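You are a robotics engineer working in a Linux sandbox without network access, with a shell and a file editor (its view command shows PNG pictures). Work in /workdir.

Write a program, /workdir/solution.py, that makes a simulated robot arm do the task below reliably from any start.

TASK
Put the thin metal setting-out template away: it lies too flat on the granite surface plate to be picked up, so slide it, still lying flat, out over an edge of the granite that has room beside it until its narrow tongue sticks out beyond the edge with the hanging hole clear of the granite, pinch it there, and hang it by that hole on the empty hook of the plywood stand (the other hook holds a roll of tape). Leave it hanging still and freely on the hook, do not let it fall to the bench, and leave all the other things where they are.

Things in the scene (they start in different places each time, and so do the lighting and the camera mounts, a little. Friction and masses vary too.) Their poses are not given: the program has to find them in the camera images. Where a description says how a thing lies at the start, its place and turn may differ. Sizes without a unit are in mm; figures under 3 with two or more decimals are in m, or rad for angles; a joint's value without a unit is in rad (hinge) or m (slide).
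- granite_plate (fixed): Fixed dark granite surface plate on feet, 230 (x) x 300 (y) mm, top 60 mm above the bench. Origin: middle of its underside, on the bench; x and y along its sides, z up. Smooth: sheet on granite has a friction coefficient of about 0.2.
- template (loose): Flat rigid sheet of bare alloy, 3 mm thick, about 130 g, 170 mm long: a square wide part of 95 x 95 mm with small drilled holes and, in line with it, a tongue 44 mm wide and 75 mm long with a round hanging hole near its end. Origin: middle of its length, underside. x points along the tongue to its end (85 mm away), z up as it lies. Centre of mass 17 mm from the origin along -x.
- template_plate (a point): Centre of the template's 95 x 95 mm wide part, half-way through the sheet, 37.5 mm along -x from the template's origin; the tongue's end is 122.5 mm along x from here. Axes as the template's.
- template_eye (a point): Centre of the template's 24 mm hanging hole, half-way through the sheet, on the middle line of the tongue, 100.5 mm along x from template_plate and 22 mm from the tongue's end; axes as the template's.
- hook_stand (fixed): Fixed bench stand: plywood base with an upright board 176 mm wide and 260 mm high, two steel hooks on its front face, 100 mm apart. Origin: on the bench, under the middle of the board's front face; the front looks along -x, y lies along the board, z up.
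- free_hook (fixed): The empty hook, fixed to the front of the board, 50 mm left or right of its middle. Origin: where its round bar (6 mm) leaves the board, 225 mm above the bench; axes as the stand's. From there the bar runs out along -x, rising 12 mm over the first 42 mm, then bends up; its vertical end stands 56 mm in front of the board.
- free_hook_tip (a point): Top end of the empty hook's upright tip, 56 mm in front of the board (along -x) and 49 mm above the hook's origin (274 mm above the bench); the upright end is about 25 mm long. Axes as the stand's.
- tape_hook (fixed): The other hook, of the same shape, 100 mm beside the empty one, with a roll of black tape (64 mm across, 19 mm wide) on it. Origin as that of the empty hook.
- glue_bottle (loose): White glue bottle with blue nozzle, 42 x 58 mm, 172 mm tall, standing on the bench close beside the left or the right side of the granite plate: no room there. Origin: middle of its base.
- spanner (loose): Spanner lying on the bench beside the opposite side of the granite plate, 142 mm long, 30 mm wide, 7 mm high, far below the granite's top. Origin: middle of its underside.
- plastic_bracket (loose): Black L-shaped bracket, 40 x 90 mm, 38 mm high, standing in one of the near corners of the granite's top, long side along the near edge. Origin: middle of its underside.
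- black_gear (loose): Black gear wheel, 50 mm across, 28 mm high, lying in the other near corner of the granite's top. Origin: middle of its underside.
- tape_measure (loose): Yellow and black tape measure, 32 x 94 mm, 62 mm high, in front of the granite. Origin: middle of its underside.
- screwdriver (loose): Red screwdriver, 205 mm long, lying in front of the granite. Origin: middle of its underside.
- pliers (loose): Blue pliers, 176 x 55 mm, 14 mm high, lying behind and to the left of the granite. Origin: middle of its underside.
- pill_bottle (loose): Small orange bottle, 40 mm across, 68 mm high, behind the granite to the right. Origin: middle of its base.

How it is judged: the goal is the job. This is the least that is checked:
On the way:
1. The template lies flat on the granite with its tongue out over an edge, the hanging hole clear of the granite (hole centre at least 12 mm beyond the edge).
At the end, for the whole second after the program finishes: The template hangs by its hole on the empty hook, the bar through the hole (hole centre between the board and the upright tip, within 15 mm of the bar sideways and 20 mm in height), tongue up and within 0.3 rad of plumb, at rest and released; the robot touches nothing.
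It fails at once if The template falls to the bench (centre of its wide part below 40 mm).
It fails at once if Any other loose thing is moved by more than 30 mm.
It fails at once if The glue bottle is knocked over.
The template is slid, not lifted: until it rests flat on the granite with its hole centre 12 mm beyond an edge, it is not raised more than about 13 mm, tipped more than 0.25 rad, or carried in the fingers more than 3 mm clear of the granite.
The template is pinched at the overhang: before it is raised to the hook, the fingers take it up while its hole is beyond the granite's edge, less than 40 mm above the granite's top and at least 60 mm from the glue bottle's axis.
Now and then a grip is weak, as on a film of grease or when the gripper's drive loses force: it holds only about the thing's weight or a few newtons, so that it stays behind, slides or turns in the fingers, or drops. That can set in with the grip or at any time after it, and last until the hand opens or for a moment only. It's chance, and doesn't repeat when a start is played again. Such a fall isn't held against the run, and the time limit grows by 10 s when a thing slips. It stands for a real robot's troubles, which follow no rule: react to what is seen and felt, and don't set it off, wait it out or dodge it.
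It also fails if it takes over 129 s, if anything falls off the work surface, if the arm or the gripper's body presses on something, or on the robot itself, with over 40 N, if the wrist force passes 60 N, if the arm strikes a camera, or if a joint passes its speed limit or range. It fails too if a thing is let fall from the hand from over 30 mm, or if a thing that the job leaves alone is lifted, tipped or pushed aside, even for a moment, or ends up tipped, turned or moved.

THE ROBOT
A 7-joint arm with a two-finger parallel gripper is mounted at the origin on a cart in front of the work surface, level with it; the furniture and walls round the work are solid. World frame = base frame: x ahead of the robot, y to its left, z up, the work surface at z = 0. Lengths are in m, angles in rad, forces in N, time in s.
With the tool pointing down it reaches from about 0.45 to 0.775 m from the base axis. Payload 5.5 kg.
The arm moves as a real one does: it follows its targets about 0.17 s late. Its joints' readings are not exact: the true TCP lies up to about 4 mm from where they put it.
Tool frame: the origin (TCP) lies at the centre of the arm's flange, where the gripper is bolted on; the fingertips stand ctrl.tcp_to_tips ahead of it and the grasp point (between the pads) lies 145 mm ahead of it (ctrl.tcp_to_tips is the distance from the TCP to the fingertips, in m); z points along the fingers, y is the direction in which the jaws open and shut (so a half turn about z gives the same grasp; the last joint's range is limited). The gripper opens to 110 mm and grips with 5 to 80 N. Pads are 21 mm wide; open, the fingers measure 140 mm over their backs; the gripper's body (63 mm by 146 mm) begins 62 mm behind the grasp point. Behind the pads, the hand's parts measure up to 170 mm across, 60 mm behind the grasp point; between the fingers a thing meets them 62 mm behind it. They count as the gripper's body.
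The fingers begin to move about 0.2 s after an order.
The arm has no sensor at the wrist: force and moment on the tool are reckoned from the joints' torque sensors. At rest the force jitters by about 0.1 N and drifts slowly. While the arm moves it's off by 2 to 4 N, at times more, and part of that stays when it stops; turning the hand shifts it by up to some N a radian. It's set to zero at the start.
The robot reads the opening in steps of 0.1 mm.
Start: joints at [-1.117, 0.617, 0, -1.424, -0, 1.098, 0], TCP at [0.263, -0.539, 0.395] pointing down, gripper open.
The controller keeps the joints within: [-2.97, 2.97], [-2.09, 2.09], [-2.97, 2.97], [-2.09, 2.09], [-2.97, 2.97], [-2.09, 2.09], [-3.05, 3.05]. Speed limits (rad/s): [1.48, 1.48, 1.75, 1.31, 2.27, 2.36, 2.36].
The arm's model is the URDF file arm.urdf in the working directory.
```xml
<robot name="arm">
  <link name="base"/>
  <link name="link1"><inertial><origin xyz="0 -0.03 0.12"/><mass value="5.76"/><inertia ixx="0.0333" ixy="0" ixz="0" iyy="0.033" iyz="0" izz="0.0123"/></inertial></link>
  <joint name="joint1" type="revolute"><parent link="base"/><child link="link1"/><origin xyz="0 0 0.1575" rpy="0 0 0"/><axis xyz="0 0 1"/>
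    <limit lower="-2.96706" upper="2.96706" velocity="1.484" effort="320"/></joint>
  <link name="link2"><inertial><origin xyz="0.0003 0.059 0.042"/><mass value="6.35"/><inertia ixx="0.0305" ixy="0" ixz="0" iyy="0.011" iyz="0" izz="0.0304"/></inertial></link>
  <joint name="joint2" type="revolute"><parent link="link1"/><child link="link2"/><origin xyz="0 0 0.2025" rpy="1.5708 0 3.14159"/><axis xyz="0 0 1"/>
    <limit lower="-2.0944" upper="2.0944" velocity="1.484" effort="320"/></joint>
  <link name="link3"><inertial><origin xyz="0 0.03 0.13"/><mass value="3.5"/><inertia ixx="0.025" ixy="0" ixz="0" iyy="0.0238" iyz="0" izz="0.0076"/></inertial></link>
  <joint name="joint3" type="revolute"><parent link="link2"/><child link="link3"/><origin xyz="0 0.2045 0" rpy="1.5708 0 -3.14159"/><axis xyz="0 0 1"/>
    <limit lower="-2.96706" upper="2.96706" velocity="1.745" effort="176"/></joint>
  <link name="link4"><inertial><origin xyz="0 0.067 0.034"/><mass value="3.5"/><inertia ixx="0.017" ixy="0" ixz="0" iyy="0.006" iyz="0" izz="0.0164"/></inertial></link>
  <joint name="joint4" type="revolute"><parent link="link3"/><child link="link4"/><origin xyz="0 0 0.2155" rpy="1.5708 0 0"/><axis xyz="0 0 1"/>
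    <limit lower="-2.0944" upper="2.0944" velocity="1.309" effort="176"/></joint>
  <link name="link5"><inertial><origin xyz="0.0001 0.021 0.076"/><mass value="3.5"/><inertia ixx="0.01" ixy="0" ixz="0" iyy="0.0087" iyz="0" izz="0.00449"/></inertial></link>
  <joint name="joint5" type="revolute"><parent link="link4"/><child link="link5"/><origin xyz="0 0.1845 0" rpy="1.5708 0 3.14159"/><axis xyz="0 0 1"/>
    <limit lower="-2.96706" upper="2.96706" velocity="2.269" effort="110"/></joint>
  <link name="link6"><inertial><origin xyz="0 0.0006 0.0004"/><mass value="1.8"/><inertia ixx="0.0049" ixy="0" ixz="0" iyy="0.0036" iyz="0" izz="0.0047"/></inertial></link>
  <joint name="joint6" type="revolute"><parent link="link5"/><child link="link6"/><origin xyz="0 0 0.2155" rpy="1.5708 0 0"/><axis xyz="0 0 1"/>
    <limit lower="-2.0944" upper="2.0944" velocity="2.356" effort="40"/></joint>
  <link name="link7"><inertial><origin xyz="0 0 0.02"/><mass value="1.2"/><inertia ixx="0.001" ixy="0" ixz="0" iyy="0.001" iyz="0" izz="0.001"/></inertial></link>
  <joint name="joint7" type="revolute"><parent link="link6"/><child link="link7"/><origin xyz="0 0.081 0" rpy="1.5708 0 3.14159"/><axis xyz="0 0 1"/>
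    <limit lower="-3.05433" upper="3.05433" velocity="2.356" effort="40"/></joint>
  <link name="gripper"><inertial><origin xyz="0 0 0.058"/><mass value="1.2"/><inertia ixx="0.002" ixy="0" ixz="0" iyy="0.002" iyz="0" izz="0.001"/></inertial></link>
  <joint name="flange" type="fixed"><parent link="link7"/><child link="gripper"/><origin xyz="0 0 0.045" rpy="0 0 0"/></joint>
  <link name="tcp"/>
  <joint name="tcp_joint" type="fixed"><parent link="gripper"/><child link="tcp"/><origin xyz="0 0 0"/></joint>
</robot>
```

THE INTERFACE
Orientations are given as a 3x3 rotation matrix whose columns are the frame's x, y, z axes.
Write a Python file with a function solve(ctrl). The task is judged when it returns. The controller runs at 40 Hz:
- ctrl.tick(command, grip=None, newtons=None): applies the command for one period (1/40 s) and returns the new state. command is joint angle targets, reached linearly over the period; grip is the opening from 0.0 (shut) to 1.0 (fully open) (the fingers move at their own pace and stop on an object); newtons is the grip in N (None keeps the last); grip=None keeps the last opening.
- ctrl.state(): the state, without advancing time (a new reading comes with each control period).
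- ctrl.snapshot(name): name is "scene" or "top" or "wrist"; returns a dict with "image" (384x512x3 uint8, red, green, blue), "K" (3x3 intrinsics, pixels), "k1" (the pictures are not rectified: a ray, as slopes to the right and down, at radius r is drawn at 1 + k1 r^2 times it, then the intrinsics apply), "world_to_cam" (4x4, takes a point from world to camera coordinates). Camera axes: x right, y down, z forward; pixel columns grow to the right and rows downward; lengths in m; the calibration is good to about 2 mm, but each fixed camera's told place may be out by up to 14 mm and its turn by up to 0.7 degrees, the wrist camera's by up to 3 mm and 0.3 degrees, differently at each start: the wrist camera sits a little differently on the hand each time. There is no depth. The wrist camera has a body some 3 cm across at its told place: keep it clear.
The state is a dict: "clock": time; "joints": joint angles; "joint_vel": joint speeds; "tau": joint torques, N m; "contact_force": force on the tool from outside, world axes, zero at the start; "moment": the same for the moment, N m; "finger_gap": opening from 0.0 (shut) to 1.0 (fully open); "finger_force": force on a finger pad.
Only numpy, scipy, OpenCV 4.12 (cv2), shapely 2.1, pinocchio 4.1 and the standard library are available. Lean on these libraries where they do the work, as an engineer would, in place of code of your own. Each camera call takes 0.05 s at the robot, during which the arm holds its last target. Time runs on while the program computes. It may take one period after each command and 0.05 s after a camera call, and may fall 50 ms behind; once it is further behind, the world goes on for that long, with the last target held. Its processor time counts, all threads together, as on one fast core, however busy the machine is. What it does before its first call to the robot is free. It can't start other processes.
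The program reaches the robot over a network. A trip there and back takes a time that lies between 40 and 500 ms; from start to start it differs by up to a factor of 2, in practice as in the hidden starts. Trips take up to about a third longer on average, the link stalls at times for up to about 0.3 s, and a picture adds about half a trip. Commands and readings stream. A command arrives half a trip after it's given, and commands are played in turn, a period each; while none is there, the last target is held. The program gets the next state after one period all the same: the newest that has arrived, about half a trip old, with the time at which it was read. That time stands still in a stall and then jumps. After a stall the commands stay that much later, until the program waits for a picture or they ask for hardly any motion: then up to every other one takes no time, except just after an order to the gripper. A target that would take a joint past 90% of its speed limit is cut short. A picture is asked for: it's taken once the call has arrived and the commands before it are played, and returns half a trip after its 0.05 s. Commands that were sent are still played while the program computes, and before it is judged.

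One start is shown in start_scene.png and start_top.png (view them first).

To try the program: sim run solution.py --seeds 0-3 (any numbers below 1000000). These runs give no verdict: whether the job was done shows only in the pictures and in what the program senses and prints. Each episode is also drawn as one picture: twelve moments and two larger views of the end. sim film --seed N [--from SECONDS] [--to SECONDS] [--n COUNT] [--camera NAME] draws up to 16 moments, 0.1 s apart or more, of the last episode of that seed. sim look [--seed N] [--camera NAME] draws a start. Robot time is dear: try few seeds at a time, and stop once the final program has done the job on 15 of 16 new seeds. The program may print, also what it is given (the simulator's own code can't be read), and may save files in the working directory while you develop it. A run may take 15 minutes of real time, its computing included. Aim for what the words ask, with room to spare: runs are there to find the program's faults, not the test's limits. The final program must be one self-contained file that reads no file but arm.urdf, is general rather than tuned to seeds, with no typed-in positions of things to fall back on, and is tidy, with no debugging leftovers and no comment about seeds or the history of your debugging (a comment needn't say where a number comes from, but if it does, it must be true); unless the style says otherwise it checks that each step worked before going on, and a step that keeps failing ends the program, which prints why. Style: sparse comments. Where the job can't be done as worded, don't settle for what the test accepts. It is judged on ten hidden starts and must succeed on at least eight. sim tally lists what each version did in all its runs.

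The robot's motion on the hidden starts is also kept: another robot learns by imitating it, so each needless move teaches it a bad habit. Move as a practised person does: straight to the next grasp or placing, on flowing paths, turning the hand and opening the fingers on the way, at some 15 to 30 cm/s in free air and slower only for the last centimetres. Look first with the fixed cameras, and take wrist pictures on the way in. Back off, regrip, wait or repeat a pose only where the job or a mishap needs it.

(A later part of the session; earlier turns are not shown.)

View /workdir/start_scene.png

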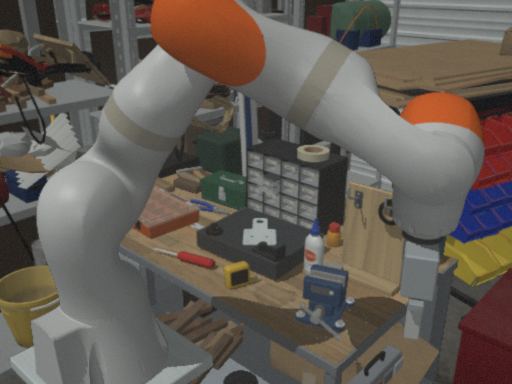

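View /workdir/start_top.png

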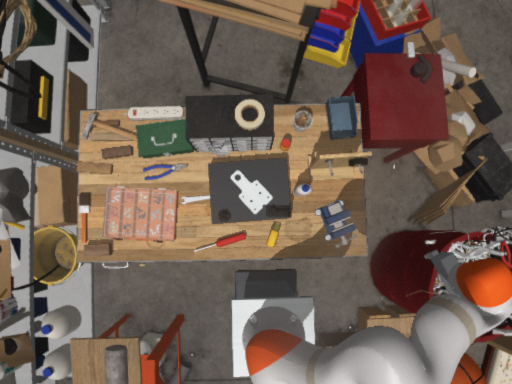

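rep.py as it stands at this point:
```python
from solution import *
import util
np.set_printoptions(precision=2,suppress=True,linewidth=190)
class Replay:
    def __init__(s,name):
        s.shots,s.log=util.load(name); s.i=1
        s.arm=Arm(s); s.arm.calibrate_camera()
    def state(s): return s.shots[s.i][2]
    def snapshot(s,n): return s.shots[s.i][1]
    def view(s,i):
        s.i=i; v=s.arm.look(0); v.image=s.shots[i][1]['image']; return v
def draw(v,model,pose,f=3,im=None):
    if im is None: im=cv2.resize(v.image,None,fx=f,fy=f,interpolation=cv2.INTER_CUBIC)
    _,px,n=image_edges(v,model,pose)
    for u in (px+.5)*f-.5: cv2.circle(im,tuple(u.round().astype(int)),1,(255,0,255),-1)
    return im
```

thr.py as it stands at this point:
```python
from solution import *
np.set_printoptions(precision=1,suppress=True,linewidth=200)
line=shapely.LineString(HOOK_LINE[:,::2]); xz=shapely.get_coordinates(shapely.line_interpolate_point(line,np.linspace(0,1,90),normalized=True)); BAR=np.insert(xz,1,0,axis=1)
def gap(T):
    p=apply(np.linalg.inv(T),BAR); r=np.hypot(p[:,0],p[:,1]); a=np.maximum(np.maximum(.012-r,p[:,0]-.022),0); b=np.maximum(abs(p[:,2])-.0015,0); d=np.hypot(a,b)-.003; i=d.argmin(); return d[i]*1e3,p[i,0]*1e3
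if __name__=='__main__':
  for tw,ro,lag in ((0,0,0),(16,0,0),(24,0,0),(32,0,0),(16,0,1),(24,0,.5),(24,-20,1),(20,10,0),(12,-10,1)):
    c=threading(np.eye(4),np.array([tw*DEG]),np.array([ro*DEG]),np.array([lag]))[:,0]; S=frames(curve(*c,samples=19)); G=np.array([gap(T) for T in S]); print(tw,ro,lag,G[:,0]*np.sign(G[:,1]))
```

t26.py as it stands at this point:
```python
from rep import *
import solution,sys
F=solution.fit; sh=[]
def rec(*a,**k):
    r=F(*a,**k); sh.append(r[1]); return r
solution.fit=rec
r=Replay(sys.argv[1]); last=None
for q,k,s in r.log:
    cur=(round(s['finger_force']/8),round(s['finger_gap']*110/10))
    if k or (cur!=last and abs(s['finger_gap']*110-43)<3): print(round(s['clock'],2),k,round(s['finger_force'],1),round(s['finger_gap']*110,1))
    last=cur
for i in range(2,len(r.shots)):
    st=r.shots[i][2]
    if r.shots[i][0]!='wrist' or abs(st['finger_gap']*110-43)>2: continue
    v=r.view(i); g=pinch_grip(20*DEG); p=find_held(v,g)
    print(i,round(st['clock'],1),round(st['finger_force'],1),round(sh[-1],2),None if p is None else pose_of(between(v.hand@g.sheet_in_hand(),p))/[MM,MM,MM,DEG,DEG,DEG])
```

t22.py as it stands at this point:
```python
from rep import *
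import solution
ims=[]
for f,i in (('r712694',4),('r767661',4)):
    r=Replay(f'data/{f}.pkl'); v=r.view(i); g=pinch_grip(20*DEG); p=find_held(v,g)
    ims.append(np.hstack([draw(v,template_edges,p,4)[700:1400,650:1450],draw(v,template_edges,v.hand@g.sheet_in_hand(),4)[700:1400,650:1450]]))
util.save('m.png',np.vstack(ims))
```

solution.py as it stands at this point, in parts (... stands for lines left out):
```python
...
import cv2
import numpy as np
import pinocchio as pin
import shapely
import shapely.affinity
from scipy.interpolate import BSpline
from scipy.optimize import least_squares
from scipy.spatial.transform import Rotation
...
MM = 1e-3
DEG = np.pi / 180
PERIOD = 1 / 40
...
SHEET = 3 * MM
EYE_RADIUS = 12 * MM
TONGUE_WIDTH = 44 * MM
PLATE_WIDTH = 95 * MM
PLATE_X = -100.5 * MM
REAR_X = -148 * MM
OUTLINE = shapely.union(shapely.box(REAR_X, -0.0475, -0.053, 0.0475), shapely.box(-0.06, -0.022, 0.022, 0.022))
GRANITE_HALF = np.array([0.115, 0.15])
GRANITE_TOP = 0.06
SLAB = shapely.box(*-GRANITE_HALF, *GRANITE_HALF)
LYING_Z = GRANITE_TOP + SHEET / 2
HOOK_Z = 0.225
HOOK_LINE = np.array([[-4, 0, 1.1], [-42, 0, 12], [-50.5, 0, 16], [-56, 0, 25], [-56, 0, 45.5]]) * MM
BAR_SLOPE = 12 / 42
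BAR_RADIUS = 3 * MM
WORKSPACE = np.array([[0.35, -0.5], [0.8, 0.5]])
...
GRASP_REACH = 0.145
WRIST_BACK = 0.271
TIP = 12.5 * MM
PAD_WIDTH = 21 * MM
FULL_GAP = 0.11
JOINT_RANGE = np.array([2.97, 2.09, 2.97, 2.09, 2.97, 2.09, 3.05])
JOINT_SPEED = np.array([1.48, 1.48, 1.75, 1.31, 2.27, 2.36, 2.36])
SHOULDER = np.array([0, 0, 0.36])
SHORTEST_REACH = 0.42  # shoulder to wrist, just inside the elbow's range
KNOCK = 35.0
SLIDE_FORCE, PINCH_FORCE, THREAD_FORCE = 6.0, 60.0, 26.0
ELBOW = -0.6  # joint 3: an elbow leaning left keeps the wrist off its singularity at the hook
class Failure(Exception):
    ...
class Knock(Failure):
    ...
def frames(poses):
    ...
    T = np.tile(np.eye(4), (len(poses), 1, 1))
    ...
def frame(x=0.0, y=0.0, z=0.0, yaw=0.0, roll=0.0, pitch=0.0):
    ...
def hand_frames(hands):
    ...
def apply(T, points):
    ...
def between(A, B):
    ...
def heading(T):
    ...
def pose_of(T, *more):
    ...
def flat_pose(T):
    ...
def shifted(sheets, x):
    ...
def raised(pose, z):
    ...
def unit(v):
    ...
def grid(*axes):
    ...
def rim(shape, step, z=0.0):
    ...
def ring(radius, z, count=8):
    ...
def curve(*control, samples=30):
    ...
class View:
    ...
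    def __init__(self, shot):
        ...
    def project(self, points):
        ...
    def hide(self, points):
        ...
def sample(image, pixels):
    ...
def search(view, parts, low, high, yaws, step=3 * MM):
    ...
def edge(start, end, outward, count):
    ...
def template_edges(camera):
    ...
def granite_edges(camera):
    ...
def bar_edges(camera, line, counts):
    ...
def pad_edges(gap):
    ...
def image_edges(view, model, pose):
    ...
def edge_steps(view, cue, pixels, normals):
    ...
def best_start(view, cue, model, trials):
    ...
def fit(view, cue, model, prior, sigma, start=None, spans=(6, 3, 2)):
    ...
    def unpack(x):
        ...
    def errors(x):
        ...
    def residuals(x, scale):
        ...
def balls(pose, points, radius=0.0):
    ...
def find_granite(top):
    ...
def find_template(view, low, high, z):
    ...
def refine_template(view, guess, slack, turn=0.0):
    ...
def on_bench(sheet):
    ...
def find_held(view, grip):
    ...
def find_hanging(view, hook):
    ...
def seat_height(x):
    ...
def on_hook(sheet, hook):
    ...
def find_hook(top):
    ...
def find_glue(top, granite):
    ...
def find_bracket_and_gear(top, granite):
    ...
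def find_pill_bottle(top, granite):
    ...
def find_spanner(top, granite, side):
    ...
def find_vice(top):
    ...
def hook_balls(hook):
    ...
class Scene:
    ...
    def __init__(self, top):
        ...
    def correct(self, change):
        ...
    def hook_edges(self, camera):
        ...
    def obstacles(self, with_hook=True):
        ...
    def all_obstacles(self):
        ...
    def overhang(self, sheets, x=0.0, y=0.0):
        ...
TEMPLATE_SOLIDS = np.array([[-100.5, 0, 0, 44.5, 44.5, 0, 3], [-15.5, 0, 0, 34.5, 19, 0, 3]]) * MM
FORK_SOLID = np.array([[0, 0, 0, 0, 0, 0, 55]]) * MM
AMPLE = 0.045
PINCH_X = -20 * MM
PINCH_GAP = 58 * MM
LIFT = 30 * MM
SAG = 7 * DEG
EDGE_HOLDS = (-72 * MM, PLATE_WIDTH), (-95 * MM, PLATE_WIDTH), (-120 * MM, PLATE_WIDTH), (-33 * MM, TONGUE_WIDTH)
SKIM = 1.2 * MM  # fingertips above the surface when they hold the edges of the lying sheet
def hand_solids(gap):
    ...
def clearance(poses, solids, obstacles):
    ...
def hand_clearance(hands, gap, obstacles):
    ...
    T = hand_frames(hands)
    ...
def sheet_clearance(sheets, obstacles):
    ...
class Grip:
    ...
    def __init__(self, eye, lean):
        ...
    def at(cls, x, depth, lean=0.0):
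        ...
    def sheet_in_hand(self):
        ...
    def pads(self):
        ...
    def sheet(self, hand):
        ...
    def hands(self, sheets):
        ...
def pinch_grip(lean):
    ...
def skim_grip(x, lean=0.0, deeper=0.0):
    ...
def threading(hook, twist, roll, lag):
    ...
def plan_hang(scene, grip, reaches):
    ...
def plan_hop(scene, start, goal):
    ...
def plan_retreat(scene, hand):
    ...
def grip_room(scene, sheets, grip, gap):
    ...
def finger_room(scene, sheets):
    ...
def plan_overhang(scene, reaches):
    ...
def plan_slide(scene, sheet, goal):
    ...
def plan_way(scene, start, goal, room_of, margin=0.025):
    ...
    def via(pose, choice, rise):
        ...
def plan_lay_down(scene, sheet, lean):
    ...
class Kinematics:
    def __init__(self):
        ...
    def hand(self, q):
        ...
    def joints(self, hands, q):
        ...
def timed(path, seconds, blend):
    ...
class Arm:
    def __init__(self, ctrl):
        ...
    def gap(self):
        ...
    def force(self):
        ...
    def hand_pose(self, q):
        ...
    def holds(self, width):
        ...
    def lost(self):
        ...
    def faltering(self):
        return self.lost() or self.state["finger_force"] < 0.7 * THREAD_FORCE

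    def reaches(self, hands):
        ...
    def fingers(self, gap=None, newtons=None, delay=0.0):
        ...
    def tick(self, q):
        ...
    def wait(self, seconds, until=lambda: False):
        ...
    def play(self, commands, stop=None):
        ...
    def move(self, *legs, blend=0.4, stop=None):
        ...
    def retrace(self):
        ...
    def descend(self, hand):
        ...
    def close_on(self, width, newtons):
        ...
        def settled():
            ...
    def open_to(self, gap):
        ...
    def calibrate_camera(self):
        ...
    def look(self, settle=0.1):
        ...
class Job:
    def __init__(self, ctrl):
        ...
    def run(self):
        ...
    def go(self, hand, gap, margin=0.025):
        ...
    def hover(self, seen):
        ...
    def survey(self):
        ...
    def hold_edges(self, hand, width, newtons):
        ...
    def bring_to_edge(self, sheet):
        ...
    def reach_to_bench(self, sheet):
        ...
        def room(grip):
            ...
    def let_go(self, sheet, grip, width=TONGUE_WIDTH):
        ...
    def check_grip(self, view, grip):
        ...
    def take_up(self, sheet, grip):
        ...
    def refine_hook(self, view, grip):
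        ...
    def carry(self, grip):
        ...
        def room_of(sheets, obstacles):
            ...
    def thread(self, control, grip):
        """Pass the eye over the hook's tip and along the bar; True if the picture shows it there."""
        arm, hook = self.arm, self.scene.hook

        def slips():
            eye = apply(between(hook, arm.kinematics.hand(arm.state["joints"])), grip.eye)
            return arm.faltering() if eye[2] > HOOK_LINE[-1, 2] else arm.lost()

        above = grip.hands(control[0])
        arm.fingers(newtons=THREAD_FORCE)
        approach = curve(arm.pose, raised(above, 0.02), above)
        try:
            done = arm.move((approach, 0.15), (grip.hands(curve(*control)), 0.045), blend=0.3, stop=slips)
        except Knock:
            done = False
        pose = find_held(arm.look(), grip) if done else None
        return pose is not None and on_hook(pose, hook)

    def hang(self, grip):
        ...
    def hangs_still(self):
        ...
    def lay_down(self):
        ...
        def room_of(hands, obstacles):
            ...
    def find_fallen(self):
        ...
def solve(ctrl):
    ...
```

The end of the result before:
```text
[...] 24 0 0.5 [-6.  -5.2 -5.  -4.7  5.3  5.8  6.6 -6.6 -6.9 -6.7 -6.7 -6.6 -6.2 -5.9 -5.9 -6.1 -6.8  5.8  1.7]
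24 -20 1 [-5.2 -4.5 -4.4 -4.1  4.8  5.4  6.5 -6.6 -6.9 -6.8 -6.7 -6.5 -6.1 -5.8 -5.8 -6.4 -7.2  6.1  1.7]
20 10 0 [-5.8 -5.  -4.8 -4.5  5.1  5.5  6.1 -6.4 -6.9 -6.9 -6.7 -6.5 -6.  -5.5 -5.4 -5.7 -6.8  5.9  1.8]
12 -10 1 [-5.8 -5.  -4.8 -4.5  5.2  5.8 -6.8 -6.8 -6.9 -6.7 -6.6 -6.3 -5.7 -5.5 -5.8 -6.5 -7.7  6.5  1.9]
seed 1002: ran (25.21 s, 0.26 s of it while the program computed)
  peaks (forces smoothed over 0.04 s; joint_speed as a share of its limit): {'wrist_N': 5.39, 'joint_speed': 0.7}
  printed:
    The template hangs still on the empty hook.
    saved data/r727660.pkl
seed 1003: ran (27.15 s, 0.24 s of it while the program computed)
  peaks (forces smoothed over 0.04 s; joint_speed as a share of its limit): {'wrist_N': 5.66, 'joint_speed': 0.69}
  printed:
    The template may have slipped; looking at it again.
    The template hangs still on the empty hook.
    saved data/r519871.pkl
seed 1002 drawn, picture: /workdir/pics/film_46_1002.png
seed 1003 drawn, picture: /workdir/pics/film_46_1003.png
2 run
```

```bash
cd /workdir && cat > t27.py <<'EOF'
from rep import *
from thr import gap
import solution,sys
np.set_printoptions(precision=1,suppress=True,linewidth=200)
F=solution.fit; sh=[]
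def rec(*a,**k):
    r=F(*a,**k); sh.append(r[1]); return r
solution.fit=rec
r=Replay(sys.argv[1]); top=View(r.shots[0][1]); sc=Scene(top); seen=find_template(top,sc.granite[:2,3]-.1,sc.granite[:2,3]+.1,LYING_Z)
s=refine_template(r.view(2),seen,.04); sc.correct(frames(flat_pose(s))[0]@np.linalg.inv(seen))
J=Job.__new__(Job); J.scene=sc; J.arm=r.arm; lean=-r.arm.hand_pose(r.shots[3][2]['joints'])[5]; g=pinch_grip(lean)
i=int(sys.argv[2]); v=r.view(i); g=J.check_grip(v,g); J.refine_hook(v,g); print('lean',g.lean/DEG,'hook',flat_pose(sc.hook)*1e3,sh[-2:])
last=0
for q,k,st in r.log[r.shots[i][3]:r.shots[i+1][3]+3]:
    if st['clock']<last+.07: continue
    last=st['clock']; T=between(sc.hook,r.arm.kinematics.hand(st['joints'])@g.sheet_in_hand()); p=pose_of(T)
    print(round(last,2),p[:3]*1e3,p[3:]/DEG,'gap',np.array(gap(T)),st['contact_force'],round(st['finger_force']))
v=r.view(i+1); p=find_held(v,g); print(sh[-1],None if p is None else (pose_of(between(sc.hook,p))/[MM,MM,MM,DEG,DEG,DEG],on_hook(p,sc.hook)))
EOF
python t26.py data/r519871.pkl | tail -14; python t27.py data/r519871.pkl 5;  python t27.py data/r727660.pkl 5
```

```text
16.27 {} 25.9 43.0
16.52 {} 16.5 43.4
16.54 {} 26.1 43.2
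18.43 {'grip': None, 'newtons': 26.0} 26.0 43.2
21.98 {'grip': 0.5272727272727273, 'newtons': 20} 26.0 43.2
22.33 {} 20.0 43.3
22.39 {} 20.0 43.3
22.42 {} 20.0 43.3
22.5 {} 20.0 43.3
22.52 {} 0.4 43.9
4 13.3 60.0 0.66 [-1.21 -0.15 -7.42  0.1   0.2  18.56]
5 15.8 60.0 0.84 [-0.83  0.03 -6.79 -0.08  0.22 17.51]
6 18.3 26.0 0.87 [-1.51  0.03 -2.37  0.06  0.12  1.87]
7 21.9 26.0 0.82 [-1.42 -0.01 -2.46 -0.08  0.16  2.62]
lean 1.4758220719935005 hook [ 651.5 -190.8  224.8  -77.9    0.     0. ] [np.float64(0.8409090909090909), np.float64(0.717391304347826)]
15.92 [-106.6   19.8   95.1] [  0.6   0.  -21.5] gap [60.5 28.8] [-1.7  2.4 -2.8] 60
16.01 [-106.6   19.8   95.2] [  0.6   0.  -21.5] gap [60.5 28.7] [-1.7  2.4 -2.8] 60
16.09 [-106.6   19.8   95.2] [  0.6   0.  -21.5] gap [60.5 28.7] [-1.7  2.4 -2.8] 60
16.17 [-106.6   19.8   95.2] [  0.6   0.  -21.5] gap [60.5 28.7] [-1.7  2.3 -2.8] 60
16.24 [-106.6   19.8   95.2] [  0.6   0.  -21.5] gap [60.5 28.7] [-1.7  2.3 -2.8] 60
16.33 [-106.6   19.8   95.2] [  0.6   0.  -21.5] gap [60.5 28.7] [-1.7  2.4 -2.7] 26
16.41 [-106.2   19.7   95.1] [  0.7   0.  -21.6] gap [60.3 28.2] [-2.1  2.6 -2.2] 26
16.52 [-102.6   19.    93.8] [  1.5   0.1 -22.9] gap [57.8 23.7] [-3.7  2.7 -0.5] 17
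16.59 [-97.3  17.9  91.7] [  2.7   0.3 -24.7] gap [54.3 17.5] [-2.7  2.2 -1.1] 26
16.67 [-91.1  16.1  89. ] [  4.    0.4 -26.9] gap [49.4 10.6] [-3.7  1.7 -1.1] 26
16.74 [-85.2  14.   86.3] [  5.3   0.5 -29.1] gap [44.6  4.6] [-3.4  2.1 -0.7] 26
16.82 [-78.9  11.6  83. ] [  6.6   0.5 -31.4] gap [38.6 -1.2] [-3.2  1.5 -0.4] 26
16.92 [-72.2   8.9  78.6] [  8.1   0.5 -33.9] gap [31.2 -6.1] [-4.1  0.7 -1.1] 26
17.02 [-65.1   5.5  72.5] [  9.5   0.4 -36.6] gap [21.9 -9.6] [-3.8  0.3 -1.4] 26
17.1 [-61.4   3.2  69.1] [ 10.2   0.2 -37.9] gap [ 17.  -10.7] [-3.7 -0.2 -1.4] 26
17.2 [-59.1   1.2  66.9] [ 10.5   0.  -38.9] gap [ 14.  -11.2] [-3.7 -0.3 -2.6] 26
17.27 [-59.4   1.3  67.2] [ 10.5   0.  -38.8] gap [ 14.4 -11.2] [-3.3 -0.8 -3.5] 26
17.37 [-62.2   2.9  70.1] [ 10.    0.1 -37.7] gap [ 18.4 -10.6] [-1.  -0.9 -4. ] 26
17.47 [-67.7   5.9  75. ] [  8.9   0.3 -35.6] gap [25.6 -8.5] [-1.  -0.2 -3. ] 26
17.57 [-75.1   9.6  80.3] [  7.4   0.4 -32.8] gap [34.2 -3.9] [-1.8  0.1 -2. ] 26
18.43 [-106.6   19.8   95.2] [  0.6   0.  -21.5] gap [60.5 28.7] [-1.1  0.4 -1. ] 26
0.8666666666666667 (array([-108.7,   19.6,   98.2,    1. ,    0.1,  -38.6]), np.False_)
lean 21.594299241723306 hook [ 617.1 -212.1  224.4  -92.2    0.     0. ] [np.float64(0.8048780487804879), np.float64(0.8152173913043478)]
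16.69 [-108.3   16.6   98.6] [  2.3   0.  -41.6] gap [69.5  3.3] [-0.8  4.4 -1. ] 60
16.77 [-108.3   16.6   98.6] [  2.3   0.  -41.6] gap [69.5  3.3] [-0.7  4.4 -1. ] 60
16.88 [-108.3   16.6   98.6] [  2.3   0.  -41.6] gap [69.5  3.3] [-0.7  4.4 -1. ] 60
16.95 [-108.3   16.5   98.6] [  2.3   0.  -41.6] gap [69.5  3.3] [-0.8  4.4 -0.9] 60
17.02 [-108.3   16.5   98.6] [  2.3   0.  -41.6] gap [69.5  3.3] [-0.7  4.4 -1. ] 60
17.1 [-108.2   16.6   98.6] [  2.3   0.  -41.6] gap [69.4  3.3] [-0.9  4.5 -0.9] 26
17.18 [-107.8   16.4   98.4] [  2.4   0.  -41.6] gap [69.   3.1] [-1.8  4.5 -0.6] 26
17.26 [-105.5   15.7   97.5] [  3.1  -0.  -41.5] gap [66.6  2. ] [-2.6  4.3  0.1] 26
17.34 [-99.7  13.9  95.1] [  4.7  -0.  -41.3] gap [60.8 -0.8] [-2.   3.6 -0. ] 26
17.43 [-91.4  11.3  91.2] [  6.9  -0.  -41. ] gap [52.2 -4.5] [-2.2  3.8 -0.4] 26
17.52 [-80.6   7.8  85.2] [  9.9  -0.  -40.7] gap [40.6 -8.5] [-1.6  3.7  0.3] 26
17.61 [-71.8   5.   78.8] [ 12.3  -0.  -40.4] gap [ 30.2 -10.7] [-1.1  3.3  0.3] 26
17.69 [-64.5   2.7  71. ] [ 14.3  -0.  -40.2] gap [ 19.9 -10.7] [0.3 3.9 0.3] 26
17.77 [-60.2   1.4  64. ] [ 15.5  -0.  -40.1] gap [12.3 -9.1] [ 0.2  4.2 -0.1] 26
17.84 [-58.    0.7  58.3] [ 16.2  -0.  -40.1] gap [ 7.6 -6.9] [-0.4  4.7 -0.4] 26
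17.93 [-56.8   0.3  53.3] [ 16.5   0.  -40.1] gap [ 5.9 -5.1] [ 0.   4.7 -0.2] 26
18.01 [-56.3   0.2  49.2] [ 16.7   0.  -40.3] gap [ 5.4 -5.7] [-0.3  4.4  0.2] 26
18.1 [-56.1   0.2  45.1] [ 16.8   0.  -40.5] gap [ 5.2 -5.5] [-0.4  4.6  0.1] 26
18.18 [-55.9   0.2  41.8] [ 16.8   0.  -40.9] gap [ 4.9 -5.9] [0.1 4.7 0.1] 26
18.26 [-55.7   0.2  38.2] [ 16.8   0.  -41.4] gap [ 4.7 -6.1] [ 0.1  4.5 -0.1] 26
18.33 [-55.6   0.3  35.1] [ 16.9   0.  -42.1] gap [ 4.4 -6.6] [-0.5  4.9  0.5] 26
18.43 [-55.2   0.4  31.3] [ 17.    0.1 -43.2] gap [ 4.5 -5. ] [-1.2  4.2  0.6] 26
18.52 [-54.5   0.5  27.7] [ 17.4   0.1 -44.5] gap [ 5.5 -3.7] [-1.9  3.9  1. ] 26
18.6 [-53.5   0.7  24.7] [ 17.8   0.1 -46. ] gap [ 6.  -3.3] [-2.1  4.4  1.1] 26
18.69 [-52.1   0.8  21.6] [ 18.5   0.2 -47.8] gap [ 6.  -3.2] [-2.   4.8  0.9] 26
18.77 [-50.6   0.9  19.4] [ 19.2   0.2 -49.5] gap [ 6.2 -2.7] [-1.9  4.4  1.1] 26
18.84 [-48.8   1.   17.6] [ 19.9   0.3 -51.3] gap [ 6.6 -2.4] [-2.1  4.1  0.5] 26
18.93 [-46.6   1.2  15.9] [ 20.8   0.3 -53.6] gap [ 6.8 -1.1] [-1.8  4.5  0.9] 26
19.0 [-44.7   1.6  14.7] [ 21.6   0.4 -56. ] gap [ 6.4 -0.9] [-2.2  4.9  1.3] 26
19.07 [-43.1   1.9  13.9] [ 22.5   0.5 -58.7] gap [ 6.  -0.6] [-2.5  4.5  1.4] 26
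19.15 [-41.8   2.1  13.4] [ 23.2   0.6 -61.6] gap [ 5.6 -0.7] [-2.6  4.4  1.4] 26
19.24 [-40.5   2.4  12.8] [ 23.8   0.6 -65.4] gap [ 5.2 -0.9] [-2.3  4.8  2.3] 26
19.32 [-39.5   2.5  12.3] [ 24.1   0.6 -68.9] gap [ 5. -1.] [-2.7  5.   2.4] 26
19.4 [-38.7   2.6  11.8] [ 24.2   0.6 -72.1] gap [ 4.8 -0.9] [-2.6  4.8  2.5] 26
19.48 [-37.9   2.6  11. ] [ 24.3   0.6 -75.3] gap [ 4.8 -0.6] [-2.1  4.4  2.2] 26
20.12 [-36.4   0.2   4.2] [ 24.   0. -89.] gap [2.1 7. ] [-0.7  6.9  7.6] 26
0.7441860465116279 (array([-34.8,   1.9,   2.2,  24. ,   0. , -86.4]), np.True_)
```

```bash
cd /workdir && cat > t28.py <<'EOF'
from rep import *
import solution,sys
np.set_printoptions(precision=1,suppress=True,linewidth=200)
F=solution.fit; sh=[]
def rec(*a,**k):
    r=F(*a,**k); sh.append(r[1]); return r
solution.fit=rec
for f,i in (('r792838',5),('r041020',5),('r767661',5),('r605103',5),('r605092',5),('r756164',5),('r603919',6),('r634221',5),('r727660',5),('r519871',6)):
    r=Replay(f'data/{f}.pkl'); top=View(r.shots[0][1]); sc=Scene(top); seen=find_template(top,sc.granite[:2,3]-.1,sc.granite[:2,3]+.1,LYING_Z)
    s=refine_template(r.view(2),seen,.04); sc.correct(frames(flat_pose(s))[0]@np.linalg.inv(seen))
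    J=Job.__new__(Job); J.scene=sc; J.arm=r.arm; lean=-r.arm.hand_pose(r.shots[3][2]['joints'])[5]; g=pinch_grip(lean)
    v=r.view(i); g=J.check_grip(v,g); J.refine_hook(v,g); out=[]
    for m in (0,1):
        v=r.view(i+1)
        if m: v.hide(apply(sc.hook,(HOOK_LINE[1:,None]+grid(*[[-.003,.003]]*3)).reshape(-1,3)))
        p=find_held(v,g); out+=[round(sh[-1],2),None if p is None else pose_of(between(sc.hook,p))/[MM,MM,MM,DEG,DEG,DEG]]
    print(f,*out)
EOF
python t28.py
```

```text
r792838 0.81 [-25.9   0.1   1.4  -0.2   0.3 -88.2] 1.0 [-25.9   0.1   1.4  -0.2   0.3 -88.3]
r041020 0.81 [-28.1   0.1   2.1   3.7  -0.  -88.1] 1.0 [-28.1   0.1   2.1   3.8  -0.  -88.1]
r767661 0.78 [-31.2   0.7   2.4  12.   -0.6 -86.5] 0.9 [-31.1   0.7   2.5  12.   -0.6 -86.7]
r605103 0.56 [ -29.     0.1   -0.8    0.     0.  -100.1] 0.83 [ -28.9    0.1   -1.     0.1    0.  -100. ]
r605092 0.86 [-33.5   0.1   2.1  15.9   0.1 -88.7] 1.0 [-33.6   0.1   2.3  15.8   0.2 -88.8]
r756164 0.79 [-33.9   0.9   1.2  20.    0.1 -86.9] 0.86 [-33.9   0.9   1.2  19.9   0.1 -86.8]
r603919 0.65 [-31.5   0.2   2.9  11.9   0.  -87.7] 0.78 [-31.9   0.3   3.6  11.8  -0.  -87.9]
r634221 0.75 [-38.3  -0.5   3.5  24.    0.2 -98.4] 0.85 [-38.4  -0.5   3.6  23.9   0.2 -98.5]
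r727660 0.74 [-34.8   1.9   2.2  24.    0.  -86.4] 0.88 [-35.2   1.8   2.8  23.9  -0.  -86.7]
r519871 0.82 [-29.7   0.1   2.5   8.3  -0.  -87.8] 0.97 [-29.7   0.1   2.5   8.3  -0.  -87.8]
```

```bash
cd /workdir && python - <<'EOF'
s=open('solution.py').read()
def rep(old,new,n=1):
    global s
    assert s.count(old)==n,(s.count(old),old)
    s=s.replace(old,new)
rep('''        try:
            done = arm.move((approach, 0.15), (grip.hands(curve(*control)), 0.045), blend=0.3, stop=slips)
        except Knock:
            done = False
        pose = find_held(arm.look(), grip) if done else None
''','''        try:
            if not arm.move((approach, 0.15), (grip.hands(curve(*control)), 0.045), blend=0.3, stop=slips):
                return False
        except Knock:
            return False
        view = arm.look()
        view.hide(apply(hook, np.vstack(HOOK_LINE[1:, None] + grid(*[[-BAR_RADIUS, BAR_RADIUS]] * 3))))
        pose = find_held(view, grip)
''')
rep("< 0.7 * THREAD_FORCE","< 0.9 * THREAD_FORCE")
open('solution.py','w').write(s)
EOF
md5sum solution.py; sim run solution.py --seeds 2000-2003
```

```text
943dd318b45102feb1f3676b770f9639  solution.py
seed 2000: ran (25.44 s, 0.24 s of it while the program computed)
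  peaks (forces smoothed over 0.04 s; joint_speed as a share of its limit): {'wrist_N': 5.61, 'joint_speed': 0.7}
  printed:
    The template hangs still on the empty hook.
seed 2001: ran (25.39 s, 0.28 s of it while the program computed)
  peaks (forces smoothed over 0.04 s; joint_speed as a share of its limit): {'wrist_N': 5.71, 'joint_speed': 0.69}
  printed:
    The template hangs still on the empty hook.
seed 2002: ran (24.26 s, 0.15 s of it while the program computed)
  peaks (forces smoothed over 0.04 s; joint_speed as a share of its limit): {'wrist_N': 5.84, 'joint_speed': 0.69}
  printed:
    The template hangs still on the empty hook.
seed 2003: ran (24.22 s, 0.29 s of it while the program computed)
  peaks (forces smoothed over 0.04 s; joint_speed as a share of its limit): {'wrist_N': 6.04, 'joint_speed': 0.69}
  printed:
    The template hangs still on the empty hook.
seed 2000 drawn, picture: /workdir/pics/film_50_2000.png
seed 2001 drawn, picture: /workdir/pics/film_50_2001.png
seed 2002 drawn, picture: /workdir/pics/film_50_2002.png
seed 2003 drawn, picture: /workdir/pics/film_50_2003.png
4 run
```

```bash
cd /workdir && cat > ends.py <<'EOF'
import cv2,sys,glob,numpy as np
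ims=[cv2.putText(cv2.resize(cv2.imread(sorted(glob.glob(f'pics/film_*_{s}.png'))[-1])[675:],None,fx=.75,fy=.75,interpolation=cv2.INTER_AREA),s,(200,20),0,.7,(255,0,255),2) for s in sys.argv[1:]]
cv2.imwrite('m.png',np.vstack([np.hstack(ims[i:i+2]) for i in range(0,len(ims),2)]))
EOF
sim run solution.py --seeds 2004-2007; python ends.py 2000 2001 2002 2003 2004 2005 2006 2007
```

View /workdir/m.png

```text
seed 2004: ran (23.38 s, 0.26 s of it while the program computed)
  peaks (forces smoothed over 0.04 s; joint_speed as a share of its limit): {'wrist_N': 5.77, 'joint_speed': 0.69}
  printed:
    The template hangs still on the empty hook.
seed 2005: ran (24.37 s, 0.22 s of it while the program computed)
  peaks (forces smoothed over 0.04 s; joint_speed as a share of its limit): {'wrist_N': 5.53, 'joint_speed': 0.69}
  printed:
    The template hangs still on the empty hook.
seed 2006: ran (26.07 s, 0.4 s of it while the program computed)
  peaks (forces smoothed over 0.04 s; joint_speed as a share of its limit): {'wrist_N': 4.98, 'joint_speed': 0.69}
  printed:
    The template may have slipped; looking at it again.
    The template hangs still on the empty hook.
seed 2007: ran (25.2 s, 0.32 s of it while the program computed)
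  peaks (forces smoothed over 0.04 s; joint_speed as a share of its limit): {'wrist_N': 5.43, 'joint_speed': 0.69}
  printed:
    The template hangs still on the empty hook.
seed 2004 drawn, picture: /workdir/pics/film_54_2004.png
seed 2005 drawn, picture: /workdir/pics/film_54_2005.png
seed 2006 drawn, picture: /workdir/pics/film_54_2006.png
seed 2007 drawn, picture: /workdir/pics/film_54_2007.png
4 run
```

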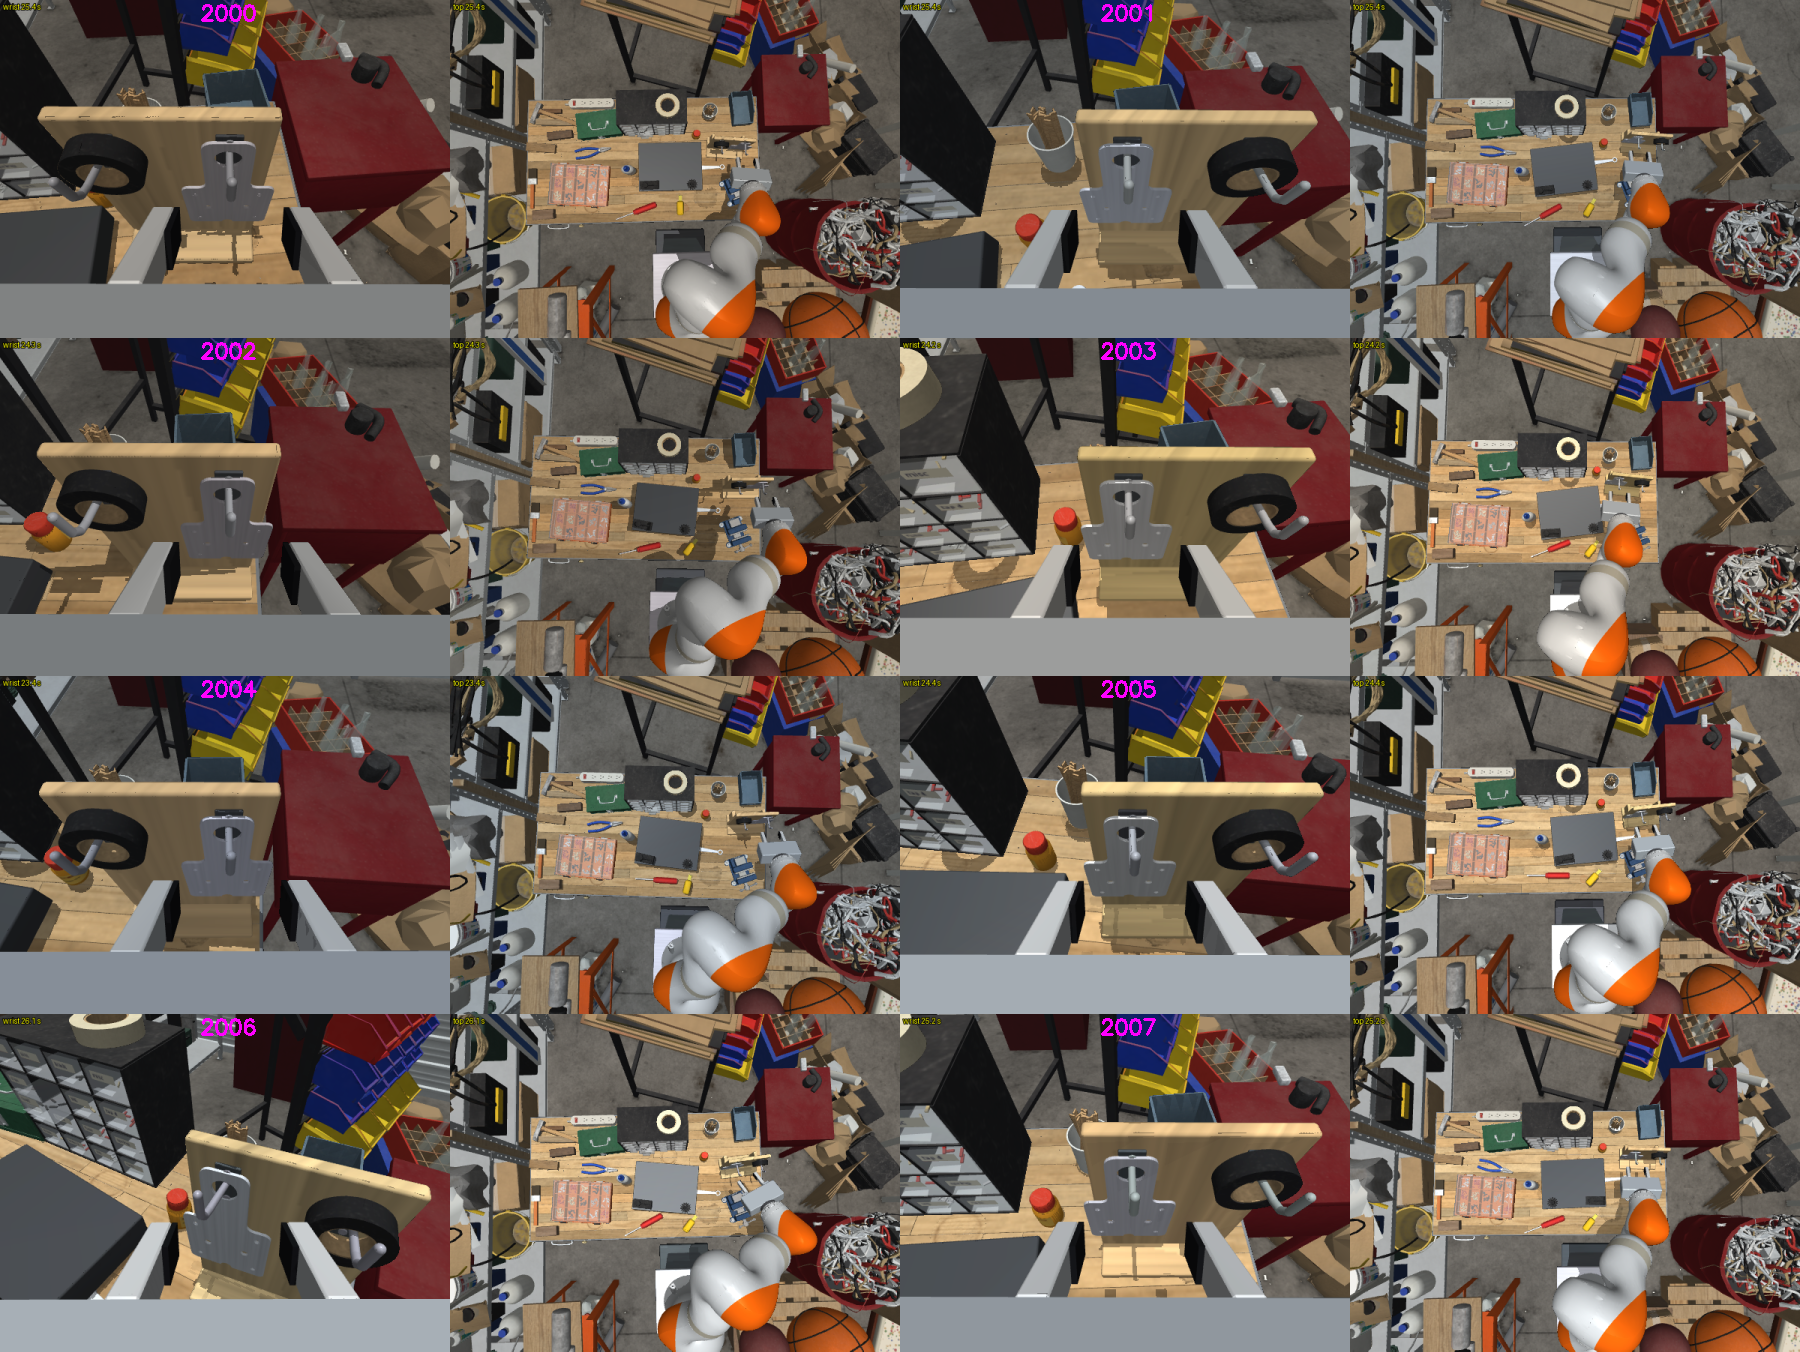

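```bash
cd /workdir && sim run solution.py --seeds 2008-2011 && sim run solution.py --seeds 2012-2015; python ends.py 2008 2009 2010 2011 2012 2013 2014 2015; sim tally | tail -3
```

View /workdir/m.png

```text
seed 2008: ran (28.11 s, 0.52 s of it while the program computed)
  peaks (forces smoothed over 0.04 s; joint_speed as a share of its limit): {'wrist_N': 5.7, 'joint_speed': 0.7}
  printed:
    The template did not come up squarely; taking it again.
    The template hangs still on the empty hook.
seed 2009: ran (24.47 s, 0.62 s of it while the program computed)
  peaks (forces smoothed over 0.04 s; joint_speed as a share of its limit): {'wrist_N': 5.5, 'joint_speed': 0.69}
  printed:
    The template hangs still on the empty hook.
seed 2010: ran (23.42 s, 0.51 s of it while the program computed)
  peaks (forces smoothed over 0.04 s; joint_speed as a share of its limit): {'wrist_N': 5.24, 'joint_speed': 0.69}
  printed:
    The template hangs still on the empty hook.
seed 2011: ran (23.67 s, 0.42 s of it while the program computed)
  peaks (forces smoothed over 0.04 s; joint_speed as a share of its limit): {'wrist_N': 5.79, 'joint_speed': 0.69}
  printed:
    The template hangs still on the empty hook.
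seed 2008 drawn, picture: /workdir/pics/film_58_2008.png
seed 2009 drawn, picture: /workdir/pics/film_58_2009.png
seed 2010 drawn, picture: /workdir/pics/film_58_2010.png
seed 2011 drawn, picture: /workdir/pics/film_58_2011.png
4 run
seed 2012: ran (24.02 s, 0.52 s of it while the program computed)
  peaks (forces smoothed over 0.04 s; joint_speed as a share of its limit): {'wrist_N': 5.7, 'joint_speed': 0.69}
  printed:
    The template hangs still on the empty hook.
seed 2013: ran (25.62 s, 0.47 s of it while the program computed)
  peaks (forces smoothed over 0.04 s; joint_speed as a share of its limit): {'wrist_N': 5.43, 'joint_speed': 0.69}
  printed:
    The template hangs still on the empty hook.
seed 2014: ran (25.54 s, 0.29 s of it while the program computed)
  peaks (forces smoothed over 0.04 s; joint_speed as a share of its limit): {'wrist_N': 5.18, 'joint_speed': 0.69}
  printed:
    The template hangs still on the empty hook.
seed 2015: ran (22.74 s, 0.38 s of it while the program computed)
  peaks (forces smoothed over 0.04 s; joint_speed as a share of its limit): {'wrist_N': 5.83, 'joint_speed': 0.7}
  printed:
    The template hangs still on the empty hook.
seed 2012 drawn, picture: /workdir/pics/film_62_2012.png
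seed 2013 drawn, picture: /workdir/pics/film_62_2013.png
seed 2014 drawn, picture: /workdir/pics/film_62_2014.png
seed 2015 drawn, picture: /workdir/pics/film_62_2015.png
4 run
version 20, solution.py: 4 runs, on seeds 1000-1003; peak wrist force 20 N, highest fall 1 mm, largest shift of a thing to be left alone 0 mm
version 21, dev.py: 2 runs, on seeds 1002-1003; peak wrist force 6 N, highest fall 0 mm, largest shift of a thing to be left alone 0 mm
version 22, solution.py as it stands: 16 runs, on seeds 2000-2015; peak wrist force 6 N, highest fall 1 mm, largest shift of a thing to be left alone 0 mm
```

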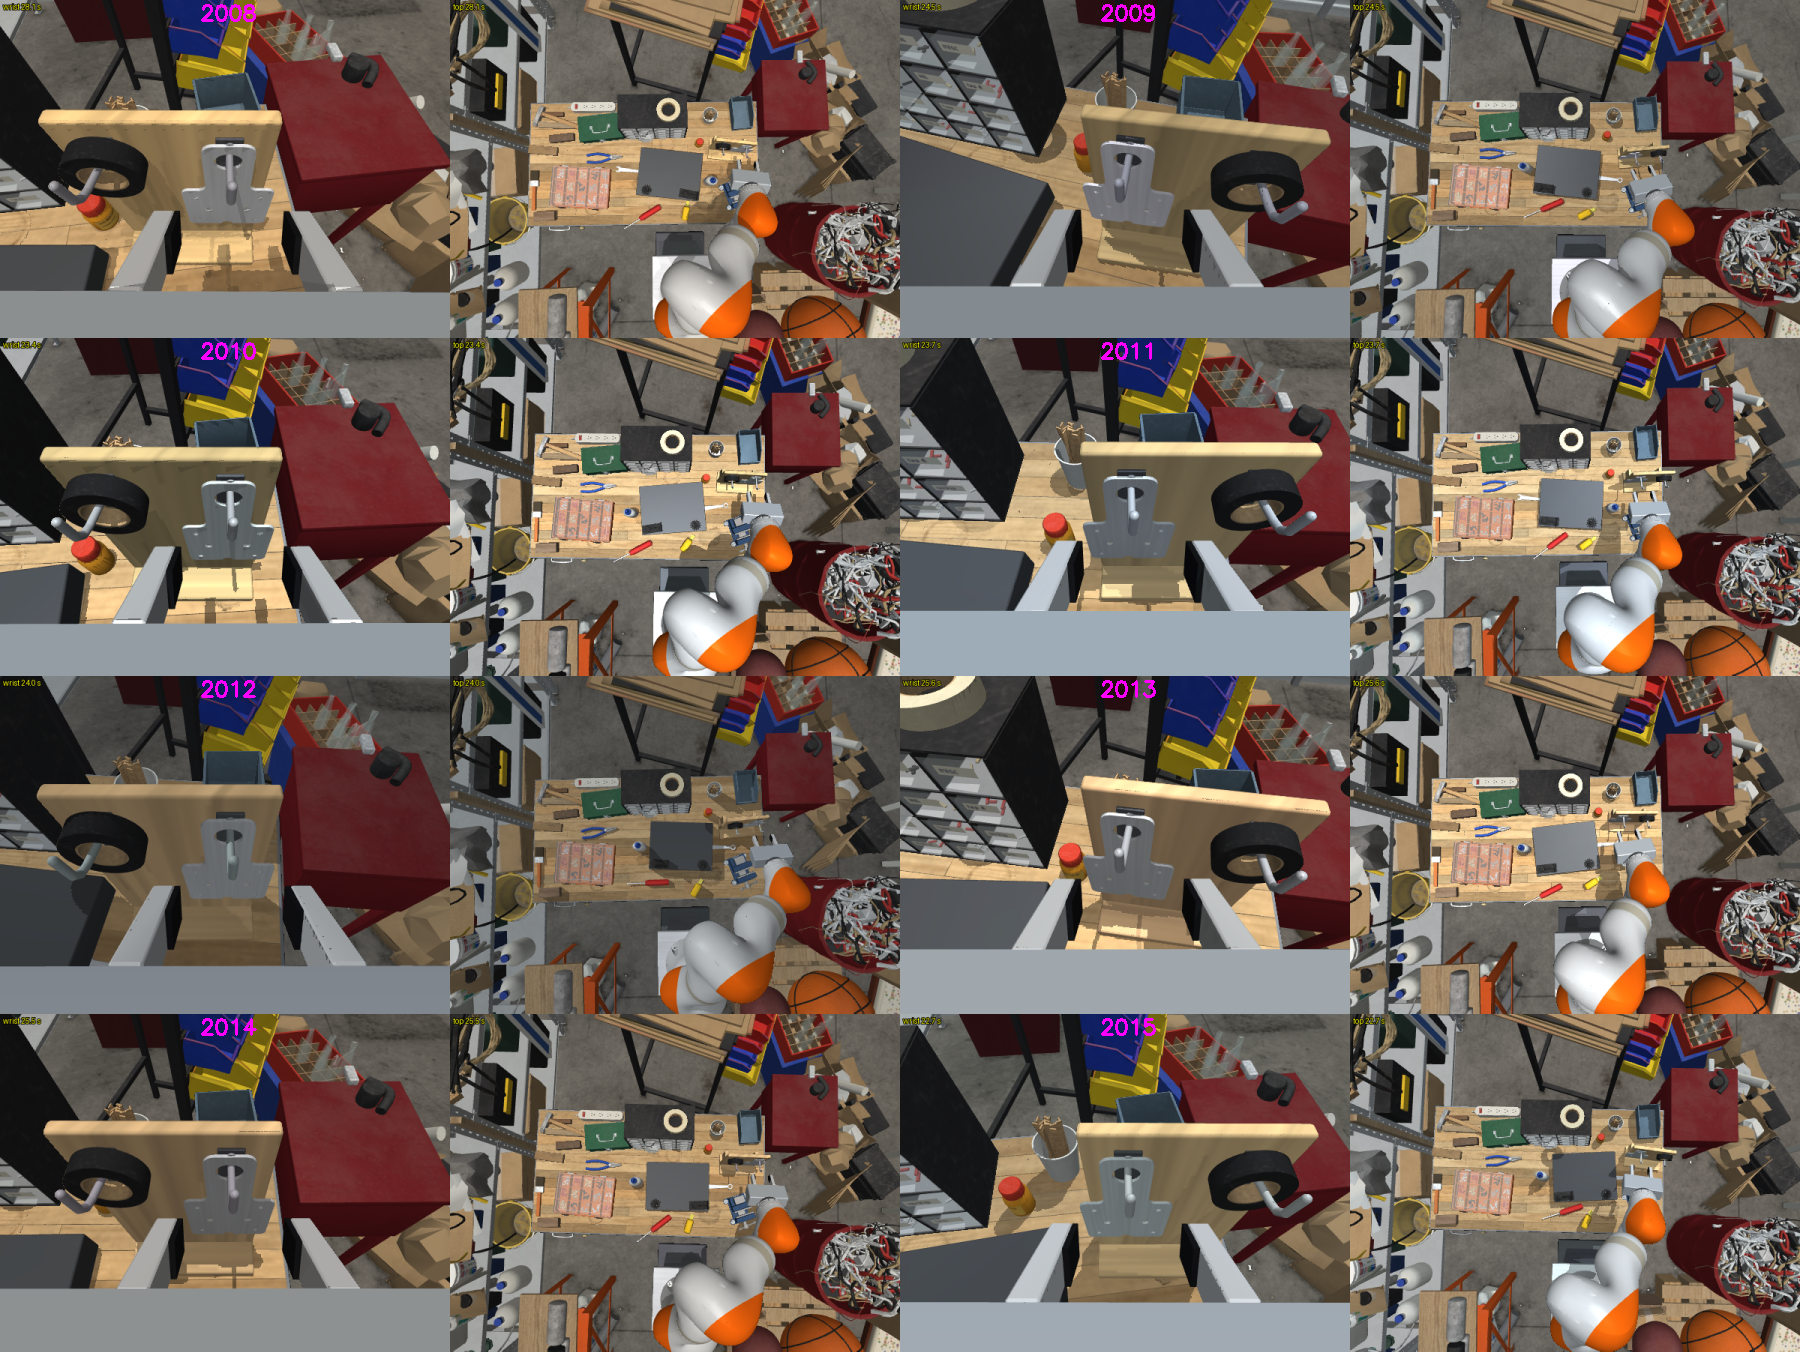

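```bash
cd /workdir && sim film --seed 2013 --from 6 --to 13.5 --n 16 --camera wrist; md5sum solution.py; grep -n "print(\|open(\|#" solution.py; wc -l solution.py
```

```text
picture: /workdir/pics/part_7_2013.png
943dd318b45102feb1f3676b770f9639  solution.py
16:# The template's frame has its origin at the eye, half-way through the sheet, and x along the tongue.
35:# The hand's frame has the tool's axes and its origin at the grasp point; the camera is on its -x side.
44:SHORTEST_REACH = 0.42  # shoulder to wrist, just inside the elbow's range
47:ELBOW = -0.6  # joint 3: an elbow leaning left keeps the wrist off its singularity at the hook
58:# ---------------------------------------------------------------- geometry
135:# ---------------------------------------------------------------- pictures
148:        self.log_metal = 60 * np.log1p(self.metal / 25)  # keeps edges in shadow as strong as lit ones
186:# An edge model maps the camera's place in a thing's frame to rows of (point, tangent, outward direction).
307:# ---------------------------------------------------------------- finding things
520:# ---------------------------------------------------------------- planning
522:# Solids are rounded boxes: rows of (centre, half size, rounding).
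531:SKIM = 1.2 * MM  # fingertips above the surface when they hold the edges of the lying sheet
760:# ---------------------------------------------------------------- the arm
946:# ---------------------------------------------------------------- the job
963:                print("The template did not come up squarely; taking it again.")
966:                print("The template hangs still on the empty hook.")
969:                print("The template has dropped; looking for it.")
972:                print("The template has moved in the fingers; laying it down to take it again.")
1041:            # Sinking a little on the way keeps the sheet's weight on the granite.
1173:            print("The template may have slipped; looking at it again.")
1228:        print("Stopped:", failure)
1228 solution.py
```

View /workdir/pics/part_7_2013.png

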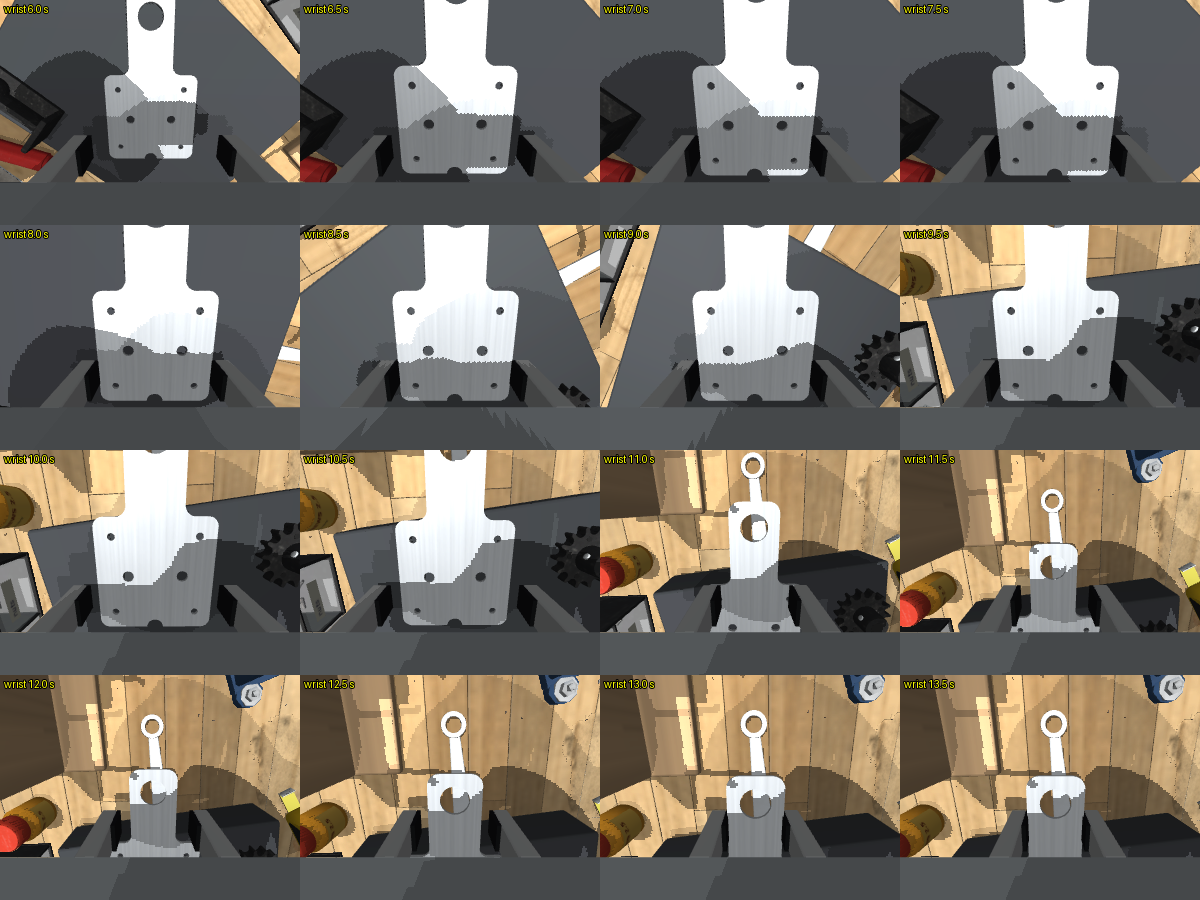

